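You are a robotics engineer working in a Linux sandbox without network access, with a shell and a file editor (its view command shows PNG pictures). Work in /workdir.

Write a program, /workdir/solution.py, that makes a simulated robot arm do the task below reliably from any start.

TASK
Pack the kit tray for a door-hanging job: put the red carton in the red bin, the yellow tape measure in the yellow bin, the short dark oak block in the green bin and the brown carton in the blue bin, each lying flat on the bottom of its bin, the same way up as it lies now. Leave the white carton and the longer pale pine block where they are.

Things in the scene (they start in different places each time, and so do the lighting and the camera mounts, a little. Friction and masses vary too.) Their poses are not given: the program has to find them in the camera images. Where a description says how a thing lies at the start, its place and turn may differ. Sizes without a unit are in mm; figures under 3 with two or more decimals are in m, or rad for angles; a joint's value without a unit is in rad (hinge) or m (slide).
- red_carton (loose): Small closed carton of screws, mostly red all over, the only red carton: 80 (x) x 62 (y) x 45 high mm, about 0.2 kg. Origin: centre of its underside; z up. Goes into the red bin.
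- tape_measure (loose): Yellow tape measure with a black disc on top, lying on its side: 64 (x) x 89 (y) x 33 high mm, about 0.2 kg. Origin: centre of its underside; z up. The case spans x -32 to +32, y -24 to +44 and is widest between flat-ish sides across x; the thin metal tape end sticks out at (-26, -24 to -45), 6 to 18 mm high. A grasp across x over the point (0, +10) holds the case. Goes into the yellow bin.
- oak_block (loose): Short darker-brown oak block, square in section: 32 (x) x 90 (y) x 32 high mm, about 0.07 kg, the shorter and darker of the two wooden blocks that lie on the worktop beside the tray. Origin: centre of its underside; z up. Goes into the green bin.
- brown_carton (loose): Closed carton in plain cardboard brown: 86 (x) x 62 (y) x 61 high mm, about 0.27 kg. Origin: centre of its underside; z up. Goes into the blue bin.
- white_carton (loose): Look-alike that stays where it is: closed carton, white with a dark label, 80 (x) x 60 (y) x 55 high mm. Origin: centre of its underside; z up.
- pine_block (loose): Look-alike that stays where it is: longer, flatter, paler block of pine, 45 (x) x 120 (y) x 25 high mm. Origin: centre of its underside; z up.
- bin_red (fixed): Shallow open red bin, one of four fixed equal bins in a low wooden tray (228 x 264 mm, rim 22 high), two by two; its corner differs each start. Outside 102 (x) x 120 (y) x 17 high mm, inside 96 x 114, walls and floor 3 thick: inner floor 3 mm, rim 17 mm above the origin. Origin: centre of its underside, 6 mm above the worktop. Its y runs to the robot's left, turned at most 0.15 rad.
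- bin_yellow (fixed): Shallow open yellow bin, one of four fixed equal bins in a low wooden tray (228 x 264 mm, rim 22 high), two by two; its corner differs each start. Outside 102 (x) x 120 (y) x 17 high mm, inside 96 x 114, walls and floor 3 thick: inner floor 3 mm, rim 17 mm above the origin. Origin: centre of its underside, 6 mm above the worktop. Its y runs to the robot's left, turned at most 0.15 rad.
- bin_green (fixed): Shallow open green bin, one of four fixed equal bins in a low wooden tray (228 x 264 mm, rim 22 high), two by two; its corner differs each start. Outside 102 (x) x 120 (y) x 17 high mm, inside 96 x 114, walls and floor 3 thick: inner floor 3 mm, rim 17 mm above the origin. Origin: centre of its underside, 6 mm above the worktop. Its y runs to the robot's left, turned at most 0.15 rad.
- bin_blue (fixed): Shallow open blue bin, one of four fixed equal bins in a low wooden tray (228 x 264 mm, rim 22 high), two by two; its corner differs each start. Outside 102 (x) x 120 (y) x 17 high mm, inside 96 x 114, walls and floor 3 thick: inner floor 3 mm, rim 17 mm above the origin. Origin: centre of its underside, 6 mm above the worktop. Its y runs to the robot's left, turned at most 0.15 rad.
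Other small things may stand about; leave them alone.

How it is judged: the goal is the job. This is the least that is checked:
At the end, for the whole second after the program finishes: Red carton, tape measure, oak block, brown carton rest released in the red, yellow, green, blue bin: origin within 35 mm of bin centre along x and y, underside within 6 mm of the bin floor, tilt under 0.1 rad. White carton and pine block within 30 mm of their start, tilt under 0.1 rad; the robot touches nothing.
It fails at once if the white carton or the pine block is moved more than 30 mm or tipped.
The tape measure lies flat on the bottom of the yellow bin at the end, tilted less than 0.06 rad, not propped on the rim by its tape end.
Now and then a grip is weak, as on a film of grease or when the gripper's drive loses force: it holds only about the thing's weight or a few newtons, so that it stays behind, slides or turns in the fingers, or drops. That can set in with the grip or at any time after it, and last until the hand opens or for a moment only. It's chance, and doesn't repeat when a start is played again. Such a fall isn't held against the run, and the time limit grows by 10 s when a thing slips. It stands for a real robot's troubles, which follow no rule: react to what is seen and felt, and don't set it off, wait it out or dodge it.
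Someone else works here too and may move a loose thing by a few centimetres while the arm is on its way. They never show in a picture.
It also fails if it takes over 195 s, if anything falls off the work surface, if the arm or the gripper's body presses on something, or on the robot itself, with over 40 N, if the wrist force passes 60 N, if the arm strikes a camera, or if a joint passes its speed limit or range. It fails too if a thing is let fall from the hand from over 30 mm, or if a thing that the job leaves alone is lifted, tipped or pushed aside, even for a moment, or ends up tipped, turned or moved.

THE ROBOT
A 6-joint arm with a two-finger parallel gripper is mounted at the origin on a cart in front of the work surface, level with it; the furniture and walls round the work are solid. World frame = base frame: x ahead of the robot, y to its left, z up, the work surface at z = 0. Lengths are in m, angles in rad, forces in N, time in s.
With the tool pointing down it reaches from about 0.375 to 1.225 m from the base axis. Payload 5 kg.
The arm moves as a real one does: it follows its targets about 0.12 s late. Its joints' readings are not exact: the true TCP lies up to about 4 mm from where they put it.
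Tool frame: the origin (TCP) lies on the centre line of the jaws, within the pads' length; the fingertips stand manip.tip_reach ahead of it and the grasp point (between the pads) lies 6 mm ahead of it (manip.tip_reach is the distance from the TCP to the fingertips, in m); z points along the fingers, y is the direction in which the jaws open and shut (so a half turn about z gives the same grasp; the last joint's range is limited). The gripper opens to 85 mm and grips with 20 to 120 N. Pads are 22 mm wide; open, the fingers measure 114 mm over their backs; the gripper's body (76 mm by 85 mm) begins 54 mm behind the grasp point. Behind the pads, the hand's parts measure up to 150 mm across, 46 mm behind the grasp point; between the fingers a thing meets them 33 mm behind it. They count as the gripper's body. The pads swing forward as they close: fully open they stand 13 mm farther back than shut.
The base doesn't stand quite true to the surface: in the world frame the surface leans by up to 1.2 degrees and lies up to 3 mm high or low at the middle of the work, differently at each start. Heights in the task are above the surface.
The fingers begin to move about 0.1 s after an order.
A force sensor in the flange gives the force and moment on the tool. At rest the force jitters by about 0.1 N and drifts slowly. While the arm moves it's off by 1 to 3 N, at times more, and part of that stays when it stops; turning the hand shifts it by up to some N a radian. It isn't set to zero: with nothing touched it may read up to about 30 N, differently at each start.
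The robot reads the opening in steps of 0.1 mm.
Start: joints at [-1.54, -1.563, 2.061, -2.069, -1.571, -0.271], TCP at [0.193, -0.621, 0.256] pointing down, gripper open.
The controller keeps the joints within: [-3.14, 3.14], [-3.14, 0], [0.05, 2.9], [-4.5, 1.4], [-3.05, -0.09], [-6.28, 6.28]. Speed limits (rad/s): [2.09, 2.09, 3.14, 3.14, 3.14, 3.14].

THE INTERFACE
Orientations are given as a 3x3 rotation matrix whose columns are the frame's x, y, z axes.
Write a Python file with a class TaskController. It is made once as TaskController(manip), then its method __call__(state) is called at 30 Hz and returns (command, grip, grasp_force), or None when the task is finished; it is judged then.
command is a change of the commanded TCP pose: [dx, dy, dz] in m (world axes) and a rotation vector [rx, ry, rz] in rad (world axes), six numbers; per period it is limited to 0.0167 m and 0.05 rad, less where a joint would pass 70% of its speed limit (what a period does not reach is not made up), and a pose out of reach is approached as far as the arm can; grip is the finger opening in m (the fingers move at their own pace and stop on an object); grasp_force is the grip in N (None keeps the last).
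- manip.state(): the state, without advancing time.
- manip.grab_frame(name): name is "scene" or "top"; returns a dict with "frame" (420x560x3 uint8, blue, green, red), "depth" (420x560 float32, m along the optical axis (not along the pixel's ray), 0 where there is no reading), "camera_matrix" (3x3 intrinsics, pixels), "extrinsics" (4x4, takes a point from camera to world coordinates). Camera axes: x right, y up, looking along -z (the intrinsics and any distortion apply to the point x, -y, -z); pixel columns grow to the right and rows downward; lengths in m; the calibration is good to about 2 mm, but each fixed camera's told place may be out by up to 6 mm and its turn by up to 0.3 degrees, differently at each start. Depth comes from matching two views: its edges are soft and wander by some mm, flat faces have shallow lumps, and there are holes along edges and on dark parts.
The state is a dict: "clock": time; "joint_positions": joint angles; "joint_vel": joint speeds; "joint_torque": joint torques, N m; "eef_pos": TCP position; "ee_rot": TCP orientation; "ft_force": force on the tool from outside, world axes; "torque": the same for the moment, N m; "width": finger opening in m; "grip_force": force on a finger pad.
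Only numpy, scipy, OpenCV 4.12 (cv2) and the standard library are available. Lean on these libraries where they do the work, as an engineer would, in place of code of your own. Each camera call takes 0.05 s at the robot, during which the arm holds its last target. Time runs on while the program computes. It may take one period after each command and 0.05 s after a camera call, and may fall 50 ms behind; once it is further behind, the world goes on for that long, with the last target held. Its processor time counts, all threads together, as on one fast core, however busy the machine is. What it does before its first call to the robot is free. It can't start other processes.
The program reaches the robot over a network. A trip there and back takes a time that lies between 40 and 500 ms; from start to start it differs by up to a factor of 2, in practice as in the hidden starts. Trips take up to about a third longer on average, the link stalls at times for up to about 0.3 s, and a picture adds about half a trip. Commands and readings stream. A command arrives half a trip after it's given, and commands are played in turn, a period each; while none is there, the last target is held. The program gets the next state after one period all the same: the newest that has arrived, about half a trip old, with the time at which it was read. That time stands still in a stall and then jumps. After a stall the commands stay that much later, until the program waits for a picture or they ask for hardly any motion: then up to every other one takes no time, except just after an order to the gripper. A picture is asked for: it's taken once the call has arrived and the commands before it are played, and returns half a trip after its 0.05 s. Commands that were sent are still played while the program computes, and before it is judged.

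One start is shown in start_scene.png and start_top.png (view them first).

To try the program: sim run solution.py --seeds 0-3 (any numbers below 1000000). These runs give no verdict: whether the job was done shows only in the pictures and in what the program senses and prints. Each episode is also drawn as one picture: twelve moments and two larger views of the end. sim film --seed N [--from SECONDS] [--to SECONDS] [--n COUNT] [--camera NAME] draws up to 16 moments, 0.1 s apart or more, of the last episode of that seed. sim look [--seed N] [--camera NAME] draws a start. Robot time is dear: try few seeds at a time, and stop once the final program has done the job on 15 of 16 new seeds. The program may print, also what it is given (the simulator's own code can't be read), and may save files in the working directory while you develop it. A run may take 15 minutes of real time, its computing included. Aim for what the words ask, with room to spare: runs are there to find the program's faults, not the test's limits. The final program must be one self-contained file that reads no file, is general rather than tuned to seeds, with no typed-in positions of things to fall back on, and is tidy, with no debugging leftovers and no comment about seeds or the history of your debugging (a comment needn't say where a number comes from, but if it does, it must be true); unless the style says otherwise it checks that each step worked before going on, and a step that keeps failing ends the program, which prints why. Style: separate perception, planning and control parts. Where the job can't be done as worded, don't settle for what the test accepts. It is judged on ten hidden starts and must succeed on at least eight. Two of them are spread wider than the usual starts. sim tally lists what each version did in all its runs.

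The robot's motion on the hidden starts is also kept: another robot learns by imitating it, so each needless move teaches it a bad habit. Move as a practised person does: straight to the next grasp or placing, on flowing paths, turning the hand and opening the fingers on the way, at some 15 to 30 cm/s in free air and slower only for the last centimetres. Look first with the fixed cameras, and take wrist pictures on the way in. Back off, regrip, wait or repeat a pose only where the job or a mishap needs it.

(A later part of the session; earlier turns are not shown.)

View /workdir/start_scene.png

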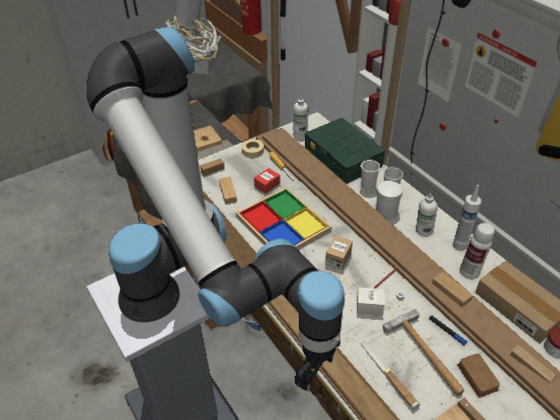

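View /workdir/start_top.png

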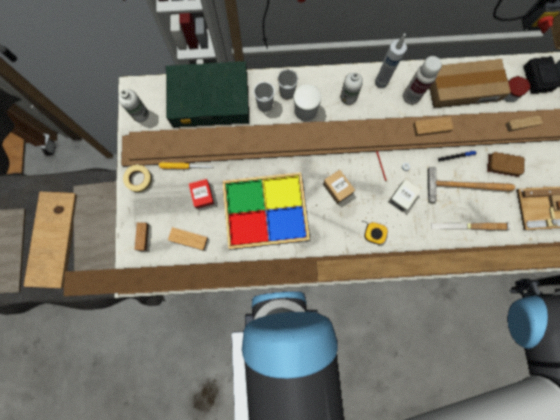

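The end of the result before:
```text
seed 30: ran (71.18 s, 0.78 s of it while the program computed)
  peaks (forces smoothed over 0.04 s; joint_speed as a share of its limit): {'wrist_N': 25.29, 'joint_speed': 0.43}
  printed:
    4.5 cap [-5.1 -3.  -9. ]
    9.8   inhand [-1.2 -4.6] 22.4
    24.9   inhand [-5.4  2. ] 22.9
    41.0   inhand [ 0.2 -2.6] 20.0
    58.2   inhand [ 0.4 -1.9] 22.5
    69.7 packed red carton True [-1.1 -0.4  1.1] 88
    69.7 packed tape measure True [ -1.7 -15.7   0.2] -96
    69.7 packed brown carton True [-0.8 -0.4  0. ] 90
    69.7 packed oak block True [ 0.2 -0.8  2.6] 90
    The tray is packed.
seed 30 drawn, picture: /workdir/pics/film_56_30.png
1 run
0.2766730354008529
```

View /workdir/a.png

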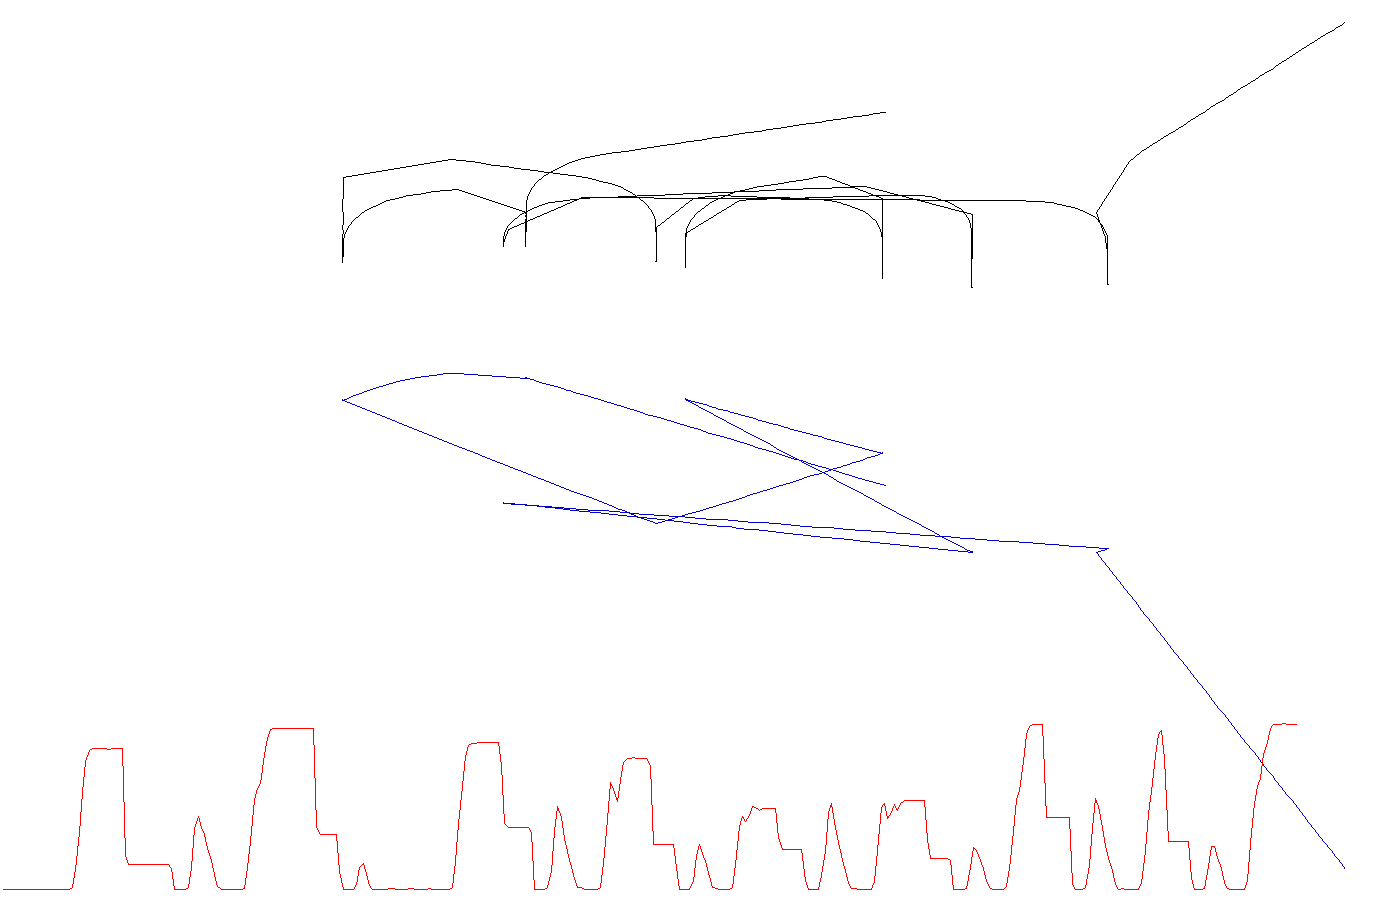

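```bash
cd /workdir; sed -n '1,/^class Perception/p' solution.py | sed -n '1,75p;300,600p'; grep -n "print(" solution.py
```

```bash
cd /workdir; sim run solution.py --seeds 100-107
```

```text
"""Packs the kit tray: four loose things go into the bins of their colours.

Perception fits models of the things to the camera pictures, planning chooses
grasps, placings and paths, and control runs them and checks each step.

All three work in the bench frame: the top camera's idea of the world, levelled
so that the worktop is z = 0. A pose is (x, y, z, yaw). A thing's pose is that
of the centre of its body's underside, with x along its length.
"""
import itertools
from dataclasses import dataclass

import cv2
import numpy as np
from scipy.interpolate import CubicHermiteSpline
from scipy.spatial import cKDTree
from scipy.spatial.transform import Rotation


# ---------------------------------------------------------------- the job

@dataclass(frozen=True)
class Kind:
    name: str
    length: float
    width: float
    height: float
    hue: tuple                 # degrees, with the worktop taken as white
    saturation: tuple
    bin: str = ""              # empty for a thing that stays where it is
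    tip_heights: tuple = ()    # fingertips above its underside, best first


RED = Kind("red carton", 0.080, 0.062, 0.045, (-18, 14), (0.3, 1), "red", (0.019, 0.028))
TAPE = Kind("tape measure", 0.068, 0.064, 0.033, (39, 64), (0.35, 1), "yellow", (0.013, 0.018))
OAK = Kind("oak block", 0.090, 0.032, 0.032, (15, 36), (0.22, 0.8), "green", (0.011, 0.018, 0.022))
BROWN = Kind("brown carton", 0.086, 0.062, 0.061, (24, 50), (0.16, 0.6), "blue", (0.030, 0.041))
WHITE = Kind("white carton", 0.080, 0.060, 0.055, (-180, 180), (0, 0.16))
PINE = Kind("pine block", 0.120, 0.045, 0.025, (29, 44), (0.25, 0.7))
KIT = (RED, TAPE, BROWN, OAK)

LABEL_SHARE = np.array([0.425, 0.71])    # of a carton's top

# The tape measure's details, from the centre of its case.
TAPE_CORNER_RADIUS = 0.020
TAPE_DISC_CENTRE = np.array([0, -0.0035])
TAPE_DISC_RADIUS = 0.0185
TAPE_SHOULDER = 0.028    # the case's edges are rounded: they show at this height,
TAPE_INSET = 0.0015      # and this far inside its widest outline
TAPE_WIDEST_GRIP = 0.0647    # the jaws stop wider than this only along its length
TAPE_END = np.array([-0.055, 0.026, 0.012])

BIN_HUES = {"red": (-18, 14), "yellow": (46, 72), "green": (105, 165), "blue": (-160, -120)}
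BIN_INSIDE = np.array([0.096, 0.114])
BIN_PITCH = np.array([0.106, 0.124])
BIN_FLOOR = 0.009
TRAY_SIZE = np.array([0.228, 0.264])
TRAY_RIM = 0.022

# The cap on top of the wrist stands over the tool and serves as a calibration mark.
CAP_ABOVE_TCP = 0.302
CAP_OUTWARD = 0.002
CAP_CROWN = 0.016      # its top, above the middle of its silhouette


class JobError(Exception):
    """The job cannot go on."""


# ---------------------------------------------------------------- geometry

CORNERS = np.array([(1, 1), (-1, 1), (-1, -1), (1, -1)])


def wrap(angle, period=2 * np.pi):
            return self.edge_score(self.project(from_each(poses, points)), normals, weights)

        return climb(score, pose, steps)


@dataclass
class Sighting:
    pose: np.ndarray
    match: float


def match_silhouette(view, body, evidence, centre, radius, yaws):
    """Slides the silhouette, at each yaw, over an image of evidence for (+1) or against (-1) it.

    Returns the best place for each yaw as (match, pose), best first.
    """
    middle = centre + body.mean(axis=0)
    pixel = view.project(middle)
    pixels_per_m = (view.project(middle + 0.01 * np.eye(3)[:2]) - pixel) / 0.01
    half, reach = 26, int(radius * np.linalg.norm(pixels_per_m, 2)) + 1
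    anchor = np.round(pixel)
    patch = cv2.getRectSubPix(evidence, (2 * (half + reach) + 1,) * 2, tuple(anchor))
    shifts = np.dstack(np.meshgrid(*[np.arange(-reach, reach + 1)] * 2)) @ np.linalg.inv(pixels_per_m)
    too_far = np.linalg.norm(shifts, axis=-1) > radius
    found = []
    for yaw in yaws:
        pose = np.append(centre, yaw)
        shape = view.paint(np.zeros((8 * half + 4,) * 2, np.float32), from_local(pose, body), anchor - half, 4)
        shape = cv2.resize(shape, None, fx=0.25, fy=0.25, interpolation=cv2.INTER_AREA)
        rim = cv2.dilate(shape, disc(9)) - cv2.dilate(shape, disc(3))
        match = (cv2.matchTemplate(patch, shape, cv2.TM_CCORR)
                 - cv2.matchTemplate(np.maximum(patch, 0), rim, cv2.TM_CCORR)) / shape.sum()
        match[too_far] = -9
        best = np.unravel_index(match.argmax(), match.shape)
        found.append((float(match[best]), pose + [*shifts[best], 0, 0]))
    return sorted(found, key=lambda entry: -entry[0])


def tape_end_contrast(view, pose):
    """How much darker or greyer than both its sides the line of the tape end is."""
    line = TAPE_END + np.outer(np.linspace(0.001, 0.013, 6), [1, 0, 0])
    pixels = view.project(from_local(pose, line + np.outer(np.arange(-5, 6) * 0.002, [0, 1, 0])[:, None]))
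    across = view.read(cv2.merge([np.log(view.value + 0.1), view.saturation]), pixels, cv2.INTER_CUBIC)
    dip = np.minimum(across[:-6], across[6:]) - across[3:-3]
    return np.clip(np.minimum(dip, 0.15).mean(axis=1).max(), 0, 0.1)


def fit_tape(view, pose):
    """The plausible quarter turns of the nearly square case, ranked by the disc and the tape end.

    The fit goes by the case's own shade of yellow, which also sets it off from the yellow bin.
    """
    centre = np.append(TAPE_DISC_CENTRE, TAPE.height)
    spokes, edge = tape_disc() - centre, outline(TAPE)
    edge = np.vstack([edge, (edge + np.roll(edge, 1, axis=0))[::5] / 2])
    shade = np.median(view.read(view.image, view.project(from_local(pose, centre + 1.3 * spokes))), axis=0)
    unlike = np.linalg.norm(view.image - shade, axis=-1) / (0.3 * shade.max())
    layers = cv2.merge([-np.minimum(unlike, 1), np.minimum(view.value / shade.max(), 1)])
    inside = np.vstack([at_height(edge * 0.93, TAPE_SHOULDER), centre + 1.15 * spokes])
    outside = np.vstack([at_height(edge * 1.07, TAPE_SHOULDER), centre + 0.85 * spokes])

    def score(poses):
        inner, outer = (view.read(layers, view.project(from_each(poses, points)), cv2.INTER_CUBIC)
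                        for points in (inside, outside))
        return (inner - outer)[:, :len(edge), 0].mean(axis=1) + (inner - outer)[:, len(edge):, 1].mean(axis=1)

    def fit(start, by):
        return climb(score, start + [0, 0, 0, by], (0.002, 0.002, 0, 0.06))

    squared = max((fit(pose, by * np.pi / 6) for by in range(12)), key=lambda f: f[1])[0]
    fits = [fit(squared, quarter * np.pi / 2) for quarter in range(4)]
    fits = sorted(((p, merit + 2 * tape_end_contrast(view, p)) for p, merit in fits), key=lambda f: -f[1])
    return [p for p, merit in fits if merit > fits[0][1] - 0.1]


def top_face(view, kind, pose):
    """Height of the thing's top face and its slope along and across the thing."""
    face = from_local(pose, at_height(outline(kind) * [0.75, 0.6], kind.height))
    inside = view.paint(np.zeros(view.height.shape, np.uint8), face) > 0
    points = view.points[inside & np.isfinite(view.height)]
    plane = np.linalg.lstsq(at_height(to_local(pose, points)[:, :2], 1.0), points[:, 2], rcond=None)[0]
    return plane[2], plane[:2]


def thing_mask(view, kind, allowed=True):
    """Pixels of the thing's colour, with the label or the black disc that lies between them."""
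    body = (view.coloured(kind.hue, kind.saturation) & allowed).astype(np.uint8)
    if kind in (OAK, PINE):
        return body
    marking = view.value < 0.6 if kind is TAPE else view.saturation < kind.saturation[0]
    return body | cv2.morphologyEx(body, cv2.MORPH_CLOSE, disc(17)) & marking & allowed


def right_way_up(view, kind, pose):
    """Whether the label or the disc is on top. A wooden block looks the same on every side."""
    middle = view.project(from_local(pose, at_height(box_points((0.016, 0.016), 0.004), kind.height)))
    if kind is TAPE:
        return np.median(view.read(view.value, middle)) < 0.6
    return kind not in (RED, BROWN) or np.median(view.read(view.saturation, middle)) < 0.2


def likeness(view, kind, pose, edge_score):
    """How well a fitted model explains the picture: its edges, height, and colour inside but not round it."""
    body = from_local(pose, prism(outline(kind), wall_height(kind)))
    if not (view.sees(body).all() and right_way_up(view, kind, pose)):
        return 0.0
    shape = view.paint(np.zeros(view.height.shape, np.uint8), body)
    inside, rim = cv2.erode(shape, disc(3)) > 0, cv2.dilate(shape, disc(7)) > cv2.dilate(shape, disc(3))
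    mask = thing_mask(view, kind)
    spill = np.mean(mask[rim] & (view.height[rim] > pose[2] + 0.6 * kind.height))
    height_error = abs(top_face(view, kind, pose)[0] - kind.height - pose[2])
    return (mask[inside].mean() + edge_score) / 2 - spill - 25 * max(height_error - 0.005, 0)


def find_thing(view, kind, tray, claimed, fell_at=None):
    """Searches the whole top picture for an upright thing, leaving out the claimed pixels.

    It lies on the worktop, except on the tray and round the place where it fell.
    """
    from_tray = box_distance(to_local(tray, view.points)[..., :2], TRAY_SIZE / 2)
    propped = from_tray < 0.08
    if fell_at is not None:
        propped |= np.linalg.norm(view.points[..., :2] - fell_at[:2], axis=-1) < 0.15
    lowest = np.maximum(0.45 * kind.height, np.where(from_tray < 0.004, TRAY_RIM + 0.004, 0))
    highest = kind.height + np.where(propped, 0.08, 0.012)
    mask = thing_mask(view, kind, ~(view.height < lowest) & ~(view.height > highest) & (claimed == 0))
    evidence = mask.astype(np.float32) * 2 - 1
    solid = (cv2.blur(evidence, (7, 7)) > 0.6) & view.workspace
    count, labels, stats, _ = cv2.connectedComponentsWithStats(solid.astype(np.uint8))
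    upper_half = prism(outline(kind), wall_height(kind) / 2) + [0, 0, kind.height / 2]
    best = Sighting(None, 0.5)
    for label in range(1, count):
        if not 25 < stats[label, cv2.CC_STAT_AREA] < 1500:
            continue
        centre = np.median(view.points[labels == label], axis=0) - [0, 0, kind.height]
        if over_tray(kind, centre, tray):
            centre[2] = max(centre[2], ground_height(centre, tray))
        elif fell_at is None or centre[2] < 0.005:
            centre[2] = 0
        _, pose = match_silhouette(view, upper_half, evidence, centre, 0.05, np.arange(16) * np.pi / 16)[0]
        pose, edge_score = view.fit_edges(view.thing_edges(kind, pose), pose)
        match = likeness(view, kind, pose, edge_score)
        if match > best.match:
            best = Sighting(pose, match)
    return best.pose


def tray_edges():
    outer, inner = (at_height(CORNERS * half, TRAY_RIM) for half in (TRAY_SIZE / 2, BIN_PITCH))
    return ring_edges(outer) + ring_edges(inner)


def find_tray(view):
    """The tray's pose, and the pose of each bin's floor by colour."""
    centres = []
    for colour, hue in BIN_HUES.items():
        mask = view.coloured(hue, (0.35, 1)) & view.workspace & (np.abs(view.height - BIN_FLOOR) < 0.016)
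        count, labels, stats, _ = cv2.connectedComponentsWithStats(mask.astype(np.uint8))
        if count < 2 or stats[1:, cv2.CC_STAT_AREA].max() < 400:
            raise JobError(f"the {colour} bin is not in sight")
        centres.append(view.points[labels == 1 + stats[1:, cv2.CC_STAT_AREA].argmax()].mean(axis=0)[:2])
    middle = np.mean(centres, axis=0)
    layout = np.sign(centres - middle) * BIN_PITCH / 2
    yaw = np.angle(np.vdot(layout @ [1, 1j], (centres - middle) @ [1, 1j]))
    tray, _ = view.fit_edges(tray_edges(), np.array([*middle, 0, yaw]), (0.001, 0.001, 0, 0.01))
    floors = from_local(tray, at_height(layout, BIN_FLOOR))
    return tray, {colour: np.append(floor, tray[3]) for colour, floor in zip(BIN_HUES, floors)}


def align_camera(view, tray, poses):
    """Turns a second camera until it sees the tray and the things where the top camera does."""
    models = [(tray_edges(), tray)] + [(view.thing_edges(kind, pose), pose) for kind, pose in poses.items()]
    samples = [(view.edge_samples(edges, pose), pose) for edges, pose in models]
    points = np.vstack([from_local(pose, s[0]) for s, pose in samples])
    normals = np.vstack([s[1] for s, _ in samples])
    weights = view.sees(points).astype(float)
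    eye = view.camera[:3, 3]
    sight = (tray[:3] - eye) / np.linalg.norm(tray[:3] - eye)
    axes = np.vstack([view.camera[:3, :2].T, sight])

    def score(angles):
        turns = Rotation.from_rotvec(angles @ axes).as_matrix()
        return view.edge_score(view.project((points - eye) @ turns + eye), normals, weights)

    grid = at_height(np.array(list(itertools.product(np.linspace(-0.014, 0.014, 15), repeat=2))), 0)
    angles, _ = climb(score, grid[score(grid).argmax()], (0.001, 0.001, 0.003), halvings=2)
    camera = view.camera.copy()
    camera[:3, :3] = Rotation.from_rotvec(angles @ axes).as_matrix() @ camera[:3, :3]
    return camera


def view_bias(view, kind, pose):
    """What is left, at this thing, of a second camera's disagreement with the top camera."""
    if not view.sees(from_local(pose, prism(outline(kind), kind.height))).all():
        return np.zeros(4)
    fitted, _ = view.fit_edges(view.thing_edges(kind, pose), pose, (0.002, 0.002, 0, 0))
    return np.clip(fitted - pose, -0.005, 0.005)


def track_thing(view, kind, pose, clutter, radius=0.08):
    """Finds a thing again near `pose` in the scene picture; `clutter` are the tops of all else."""
    explained = view.covered_by(clutter) > 0
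    mask = thing_mask(view, kind, ~explained)
    evidence = mask.astype(np.float32) * 2 - 1
    evidence[(mask == 0) & (explained | (view.arm > 0) | (view.value < 0.35))] = 0
    body = prism(outline(kind), wall_height(kind))
    yaws = pose[3] + 0.2 * (np.arange(-3, 4) if kind is TAPE else np.arange(-7, 8))
    starts, fits = match_silhouette(view, body, evidence, pose[:3], radius, yaws), []
    for match, start in starts:
        if match > starts[0][0] - 0.12:
            fitted, score = view.fit_edges(view.thing_edges(kind, start), start)
            fits.append((score + 0.15 * match - 0.02 * abs(fitted[3] - pose[3]), Sighting(fitted, match)))
    return max(fits, key=lambda f: f[0])[1]


def find_in_hand(view, kind, pose, pivot):
    """How a held thing sits, given its `pose` had it not slipped and the height of the pads on it.

    Returns how far its underside has shifted lengthwise and how far its lowest point has sunk.
    """
    edges = view.thing_edges(kind, pose)
    if kind in (RED, BROWN):
        edges += ring_edges(at_height(CORNERS * LABEL_SHARE * [kind.length, kind.width] / 2, kind.height))
    points, normals, weights = view.edge_samples(edges, pose)
    body = prism(outline(kind), wall_height(kind))
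    inner = body.mean(axis=0) + 0.75 * (points - body.mean(axis=0))
    colour = cv2.GaussianBlur(thing_mask(view, kind).astype(np.float32), (0, 0), 0.8)

    def slipped(local, slips):
        turns = Rotation.from_rotvec(np.outer(-slips[:, 3], [0, 1, 0])).as_matrix()
        return (local - [0, 0, pivot]) @ turns + [0, 0, pivot] + slips[:, None, :3]

    def score(slips):
        edges = view.edge_score(view.project(from_local(pose, slipped(points, slips))), normals, weights)
        fill = view.read(colour, view.project(from_local(pose, slipped(inner[::2], slips))), cv2.INTER_LINEAR)
        return edges + 0.2 * fill.mean(axis=1) - 0.01 * ((slips / [0.005, 0.003, 0.03, 0.3]) ** 2).sum(axis=1)

    grid = np.array(list(itertools.product(np.linspace(-0.009, 0.009, 7), [0],
                                           np.arange(-0.03, 0.007, 0.003), np.linspace(-0.6, 0.6, 11))))
    slip, _ = climb(score, grid[score(grid).argmax()], (0.0015, 0.001, 0.0015, 0.05), halvings=2)
    underside = slipped(at_height(outline(kind), 0), slip[None])[0]
    return underside[:, 0].mean(), -underside[:, 2].min()


def find_clutter(view, tray, poses):
    """Points on top of whatever stands on the bench, other than the tray and the things."""
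    height = cv2.medianBlur(np.nan_to_num(view.height), 3)
    points = view.points[view.workspace & (height > 0.01) & (view.arm == 0)]
    points = points[box_distance(to_local(tray, points)[:, :2], TRAY_SIZE / 2) > 0.01]
    for kind, pose in poses.items():
        half = np.array([kind.length, kind.width]) / 2
        points = points[box_distance(to_local(pose, points)[:, :2], half) > 0.016]
    return points


def tray_walls(tray):
    grid = box_points(TRAY_SIZE, 0.003)
    walls = grid[box_distance(np.abs(grid) - BIN_PITCH / 2, BIN_INSIDE / 2) > -0.001]
    return from_local(tray, at_height(walls, TRAY_RIM))


def find_wrist_cap(view, expected):
    """Where the top camera sees the light blue cap on the wrist, less where it should be."""
    mask = view.coloured((-170, -142), (0.22, 0.68))
    circle = expected + at_height(arc(0, 0.065, np.arange(16) * np.pi / 8), 0)
    near = view.paint(np.zeros(mask.shape, np.uint8), circle)
    mask = cv2.morphologyEx(near & mask, cv2.MORPH_OPEN, disc(9))
    crown = view.height[(cv2.erode(mask, disc(13)) > 0) & np.isfinite(view.height)]
    if len(crown) < 200:
        return None
    height = np.median(crown) - CAP_CROWN
    v, u = np.argwhere(mask).mean(axis=0)
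    ray = view.camera[:3, :3] @ (np.linalg.solve(view.k, [u, v, 1]) * [1, -1, -1])
    offset = view.camera[:3, 3] + ray * (height - view.camera[2, 3]) / ray[2] - expected
    return offset if np.linalg.norm(offset) < 0.025 else None


class Perception:
989:            print(f"Stopped: {error}.")
1006:                print(f"The {kind.name}: {mishap}.")
1016:        print("The tray is packed.")
```

```text
seed 100: ran (39.83 s, 0.72 s of it while the program computed)
  peaks (forces smoothed over 0.04 s; joint_speed as a share of its limit): {'wrist_N': 6.75, 'joint_speed': 0.33}
  printed:
    The tray is packed.
seed 101: ran (34.89 s, 0.49 s of it while the program computed)
  peaks (forces smoothed over 0.04 s; joint_speed as a share of its limit): {'wrist_N': 5.48, 'joint_speed': 0.34}
  printed:
    The tray is packed.
seed 102: ran (34.81 s, 0.52 s of it while the program computed)
  peaks (forces smoothed over 0.04 s; joint_speed as a share of its limit): {'wrist_N': 6.91, 'joint_speed': 0.31}; upsets: ['red_carton was moved 26 mm at 17.9 s']
  printed:
    The tray is packed.
seed 103: ran (36.13 s, 0.64 s of it while the program computed)
  peaks (forces smoothed over 0.04 s; joint_speed as a share of its limit): {'wrist_N': 7.44, 'joint_speed': 0.38}; upsets: ['red_carton was moved 18 mm at 8.1 s']
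  printed:
    The tray is packed.
seed 104: ran (46.55 s, 0.76 s of it while the program computed)
  peaks (forces smoothed over 0.04 s; joint_speed as a share of its limit): {'wrist_N': 6.25, 'joint_speed': 0.41}
  printed:
    The brown carton: it slipped out of the fingers.
    The tray is packed.
seed 105: ran (42.94 s, 0.92 s of it while the program computed)
  peaks (forces smoothed over 0.04 s; joint_speed as a share of its limit): {'wrist_N': 7.73, 'joint_speed': 0.38}; upsets: ['red_carton was moved 29 mm at 3.9 s']
  printed:
    The tray is packed.
seed 106: ran (47.57 s, 0.9 s of it while the program computed)
  peaks (forces smoothed over 0.04 s; joint_speed as a share of its limit): {'wrist_N': 8.61, 'joint_speed': 0.45}
  printed:
    The brown carton: it slipped out of the fingers.
    The tray is packed.
seed 107: ran (43.13 s, 0.72 s of it while the program computed)
  peaks (forces smoothed over 0.04 s; joint_speed as a share of its limit): {'wrist_N': 6.02, 'joint_speed': 0.27}
  printed:
    The tray is packed.
seed 100 drawn, picture: /workdir/pics/film_64_100.png
seed 101 drawn, picture: /workdir/pics/film_64_101.png
seed 102 drawn, picture: /workdir/pics/film_64_102.png
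seed 103 drawn, picture: /workdir/pics/film_64_103.png
seed 104 drawn, picture: /workdir/pics/film_64_104.png
seed 105 drawn, picture: /workdir/pics/film_64_105.png
seed 106 drawn, picture: /workdir/pics/film_64_106.png
seed 107 drawn, picture: /workdir/pics/film_64_107.png
8 run
```

```bash
cd /workdir; sim run solution.py --seeds 108-115 | grep -v drawn; python3 - <<'E'
import cv2,glob,numpy as np
r=[cv2.resize(cv2.imread(glob.glob(f'pics/film_*_{s}.png')[0])[815:985,105:455],None,fx=2,fy=2,interpolation=cv2.INTER_CUBIC) for s in range(100,116)]
for n,o in(('a',0),('b',8)): cv2.imwrite(n+'.png',np.vstack([np.hstack(r[i:i+2]) for i in range(o,o+8,2)]))
E
sim tally | tail -8
```

View /workdir/a.png

View /workdir/b.png

```text
seed 108: ran (43.27 s, 0.66 s of it while the program computed)
  peaks (forces smoothed over 0.04 s; joint_speed as a share of its limit): {'wrist_N': 5.85, 'joint_speed': 0.42}; upsets: ['red_carton was moved 27 mm at 3.4 s']
  printed:
    The tray is packed.
seed 109: ran (48.5 s, 0.84 s of it while the program computed)
  peaks (forces smoothed over 0.04 s; joint_speed as a share of its limit): {'wrist_N': 9.31, 'joint_speed': 0.36}
  printed:
    The red carton: it is not to be seen where it was.
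    The tray is packed.
seed 110: ran (37.61 s, 0.65 s of it while the program computed)
  peaks (forces smoothed over 0.04 s; joint_speed as a share of its limit): {'wrist_N': 6.6, 'joint_speed': 0.3}
  printed:
    The tray is packed.
seed 111: stopped at 28.42 s: the force at the wrist passed 60 N (28.42 s, 0.42 s of it while the program computed)
  peaks (forces smoothed over 0.04 s; joint_speed as a share of its limit): {'wrist_N': 68.01, 'joint_speed': 0.29}
seed 112: ran (43.31 s, 0.58 s of it while the program computed)
  peaks (forces smoothed over 0.04 s; joint_speed as a share of its limit): {'wrist_N': 8.98, 'joint_speed': 0.4}
  printed:
    The tray is packed.
seed 113: ran (37.47 s, 0.83 s of it while the program computed)
  peaks (forces smoothed over 0.04 s; joint_speed as a share of its limit): {'wrist_N': 7.67, 'joint_speed': 0.44}
  printed:
    The tray is packed.
seed 114: ran (36.67 s, 0.62 s of it while the program computed)
  peaks (forces smoothed over 0.04 s; joint_speed as a share of its limit): {'wrist_N': 6.93, 'joint_speed': 0.38}
  printed:
    The tray is packed.
seed 115: ran (38.37 s, 0.49 s of it while the program computed)
  peaks (forces smoothed over 0.04 s; joint_speed as a share of its limit): {'wrist_N': 6.0, 'joint_speed': 0.41}
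  printed:
    The tray is packed.
8 run
version 7, dev.py: 6 runs, on seeds 7-12; peak wrist force 25 N, highest fall 7 mm, largest shift of a thing to be left alone 0 mm
version 8, dev.py: 6 runs, on seeds 12-17; peak wrist force 9 N, highest fall 3 mm, largest shift of a thing to be left alone 0 mm
version 9, dev.py: 3 runs, on seeds 20-22; peak wrist force 31 N, highest fall 5 mm, largest shift of a thing to be left alone 0 mm
version 10, dev.py: 1 runs, on seeds 23; peak wrist force 11 N, highest fall 2 mm, largest shift of a thing to be left alone 0 mm
version 11, dev.py: 1 runs, on seeds 24; peak wrist force 10 N, highest fall 2 mm, largest shift of a thing to be left alone 0 mm
version 12, dev.py: 6 runs, on seeds 24-29; peak wrist force 10 N, highest fall 14 mm, largest shift of a thing to be left alone 0 mm
version 13, dev.py: 1 runs, on seeds 30; peak wrist force 25 N, highest fall 1 mm, largest shift of a thing to be left alone 0 mm
version 14, solution.py as it stands: 16 runs, on seeds 100-115; peak wrist force 68 N, highest fall 6 mm, largest shift of a thing to be left alone 0 mm
```

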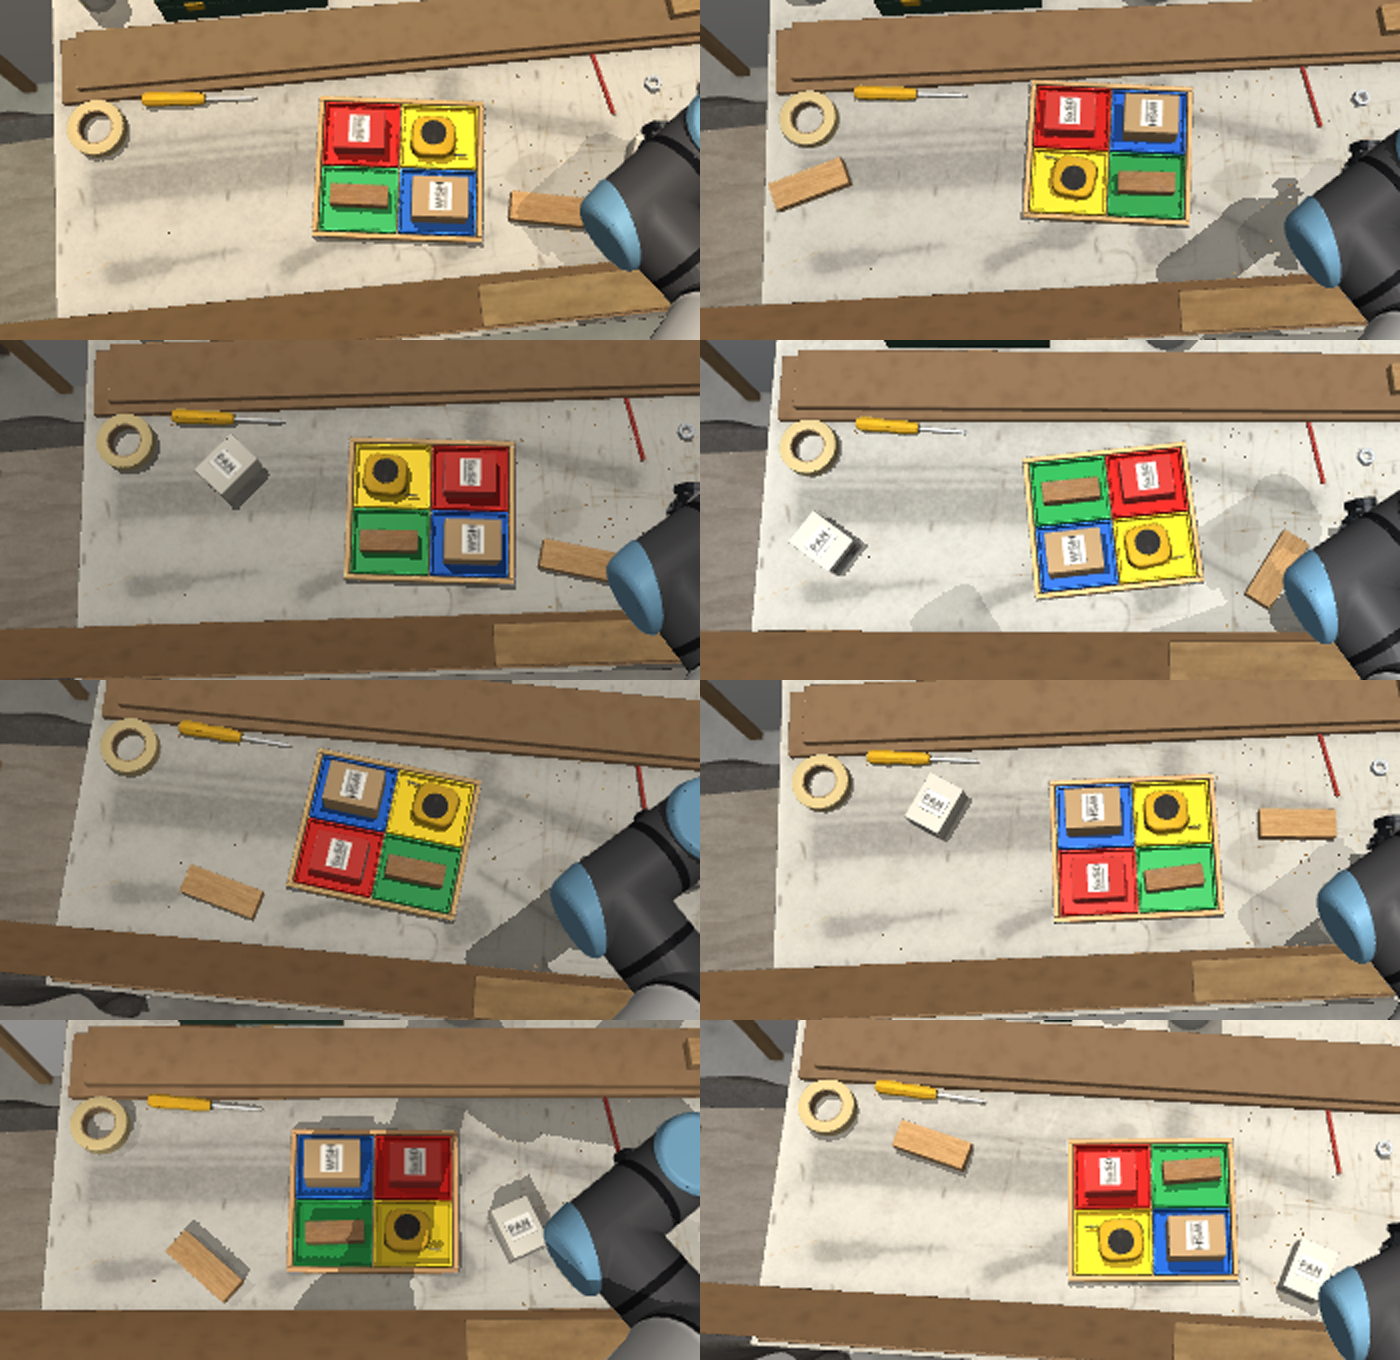

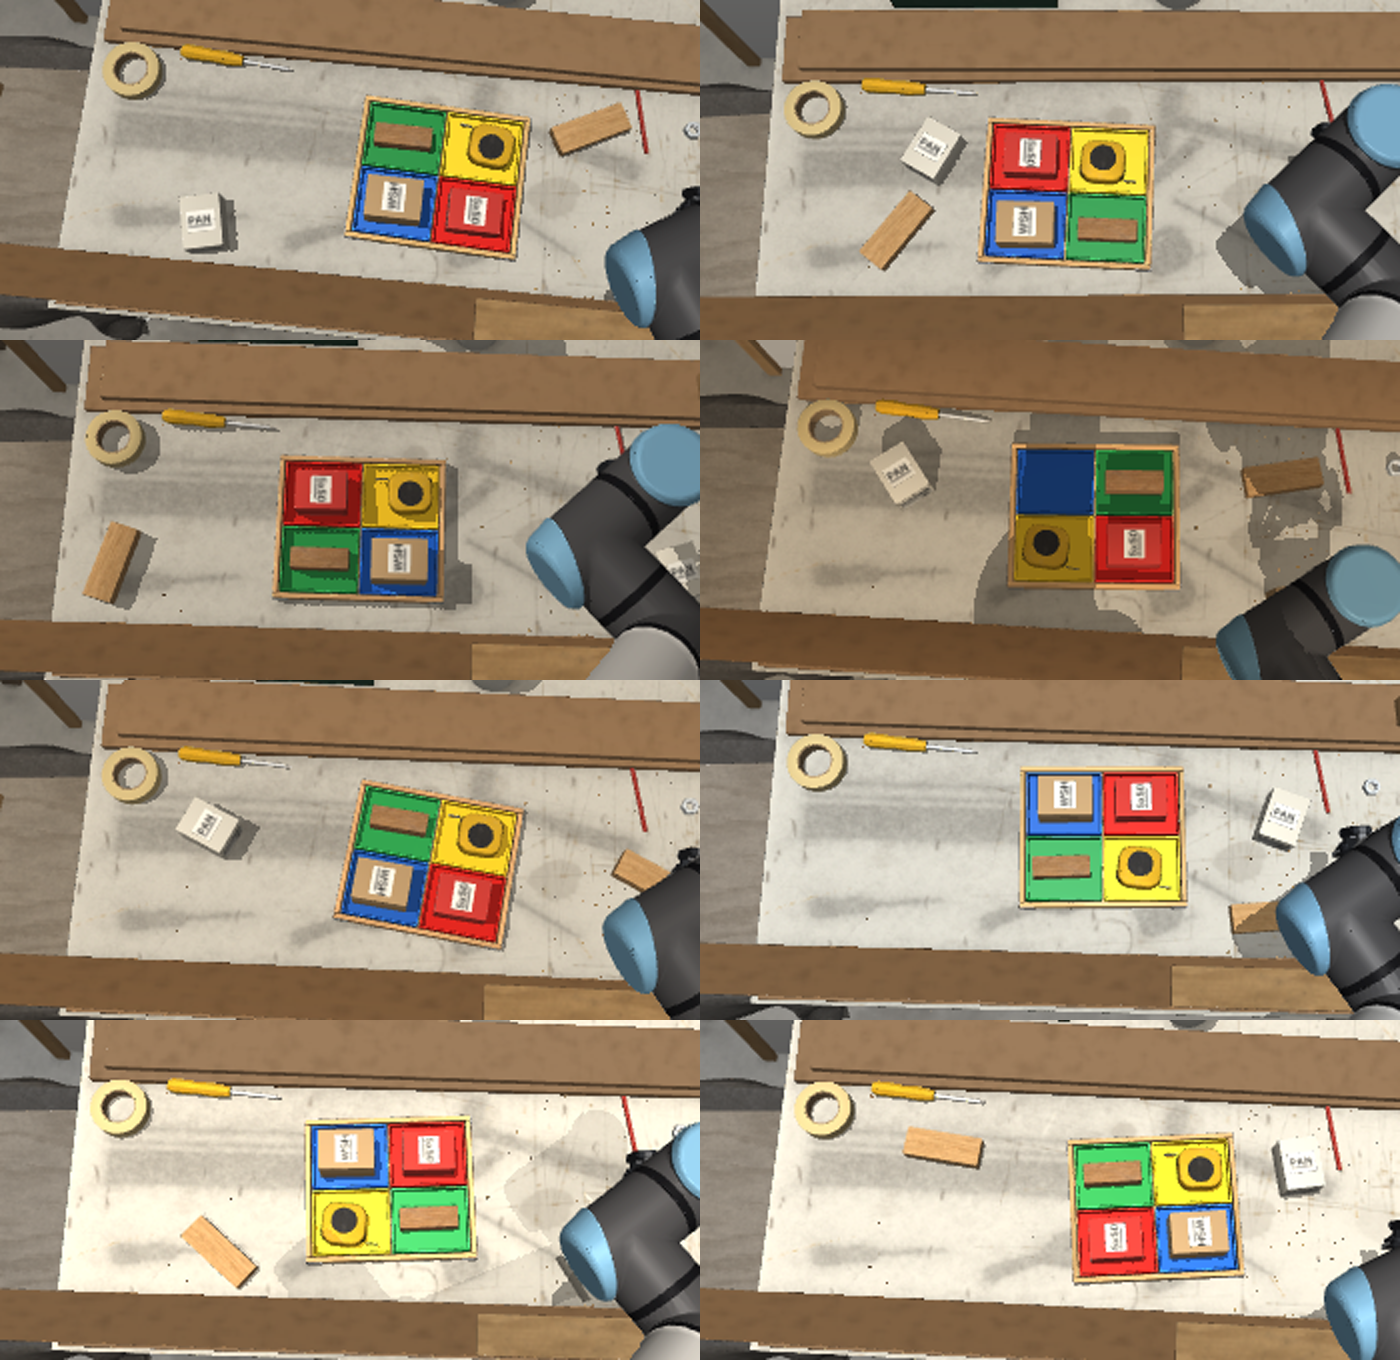

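```bash
cd /workdir; sim film --seed 111 --from 26.9 --to 28.4 --n 4 --camera scene; sim look --seed 111 --camera top; ls -t pics | head -3; cp pics/$(ls -t pics | grep part | head -1) a.png; cp pics/$(ls -t pics | head -1) b.png
```

View /workdir/a.png

View /workdir/b.png

```text
picture: /workdir/pics/part_1_111.png
picture: /workdir/pics/look_1.png
look_1.png
part_1_111.png
film_72_115.png
```

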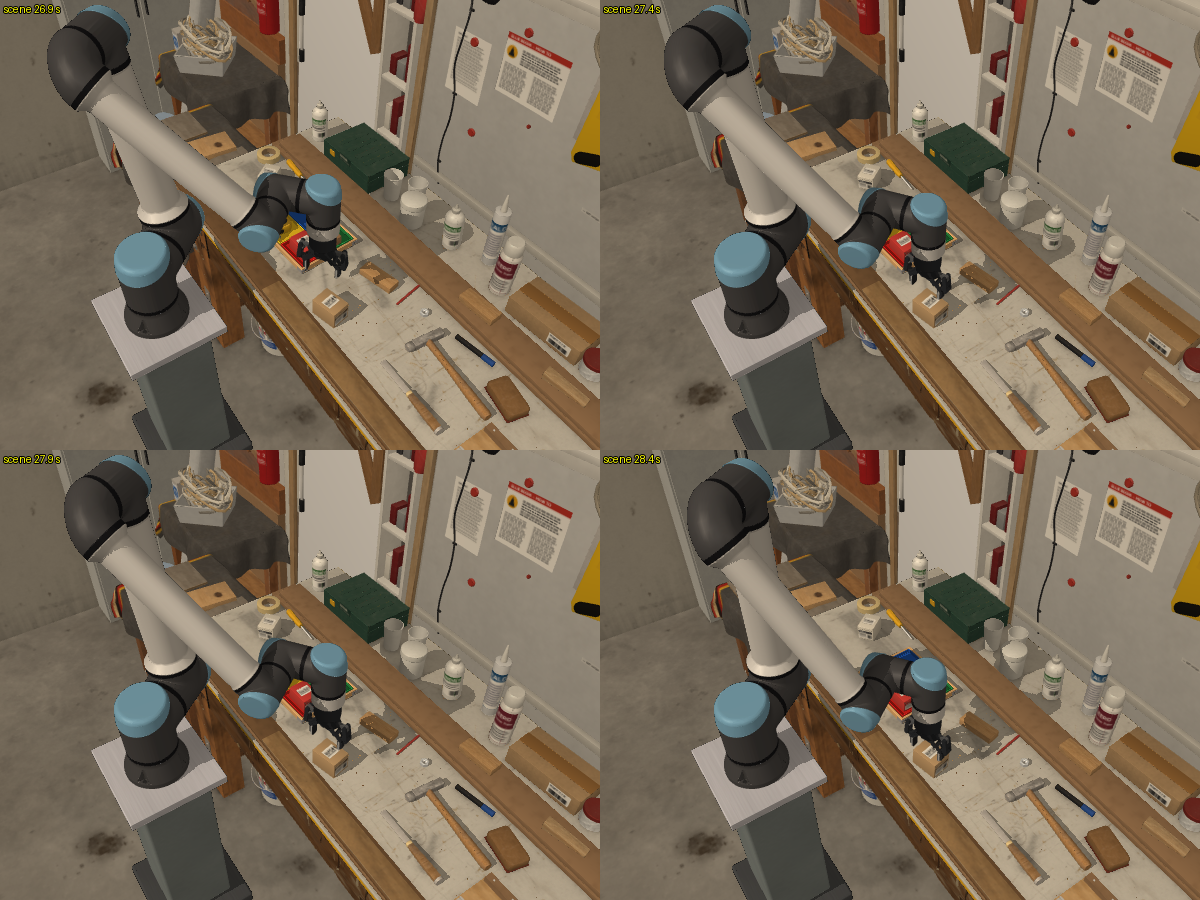

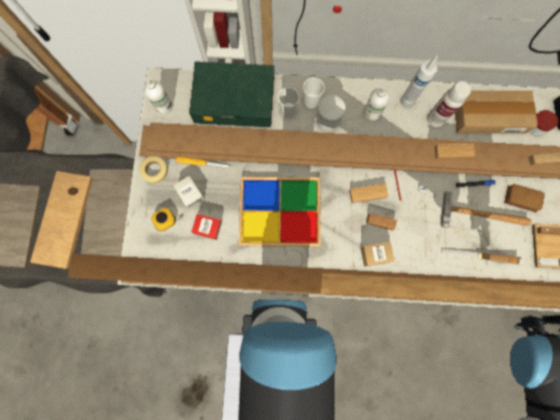

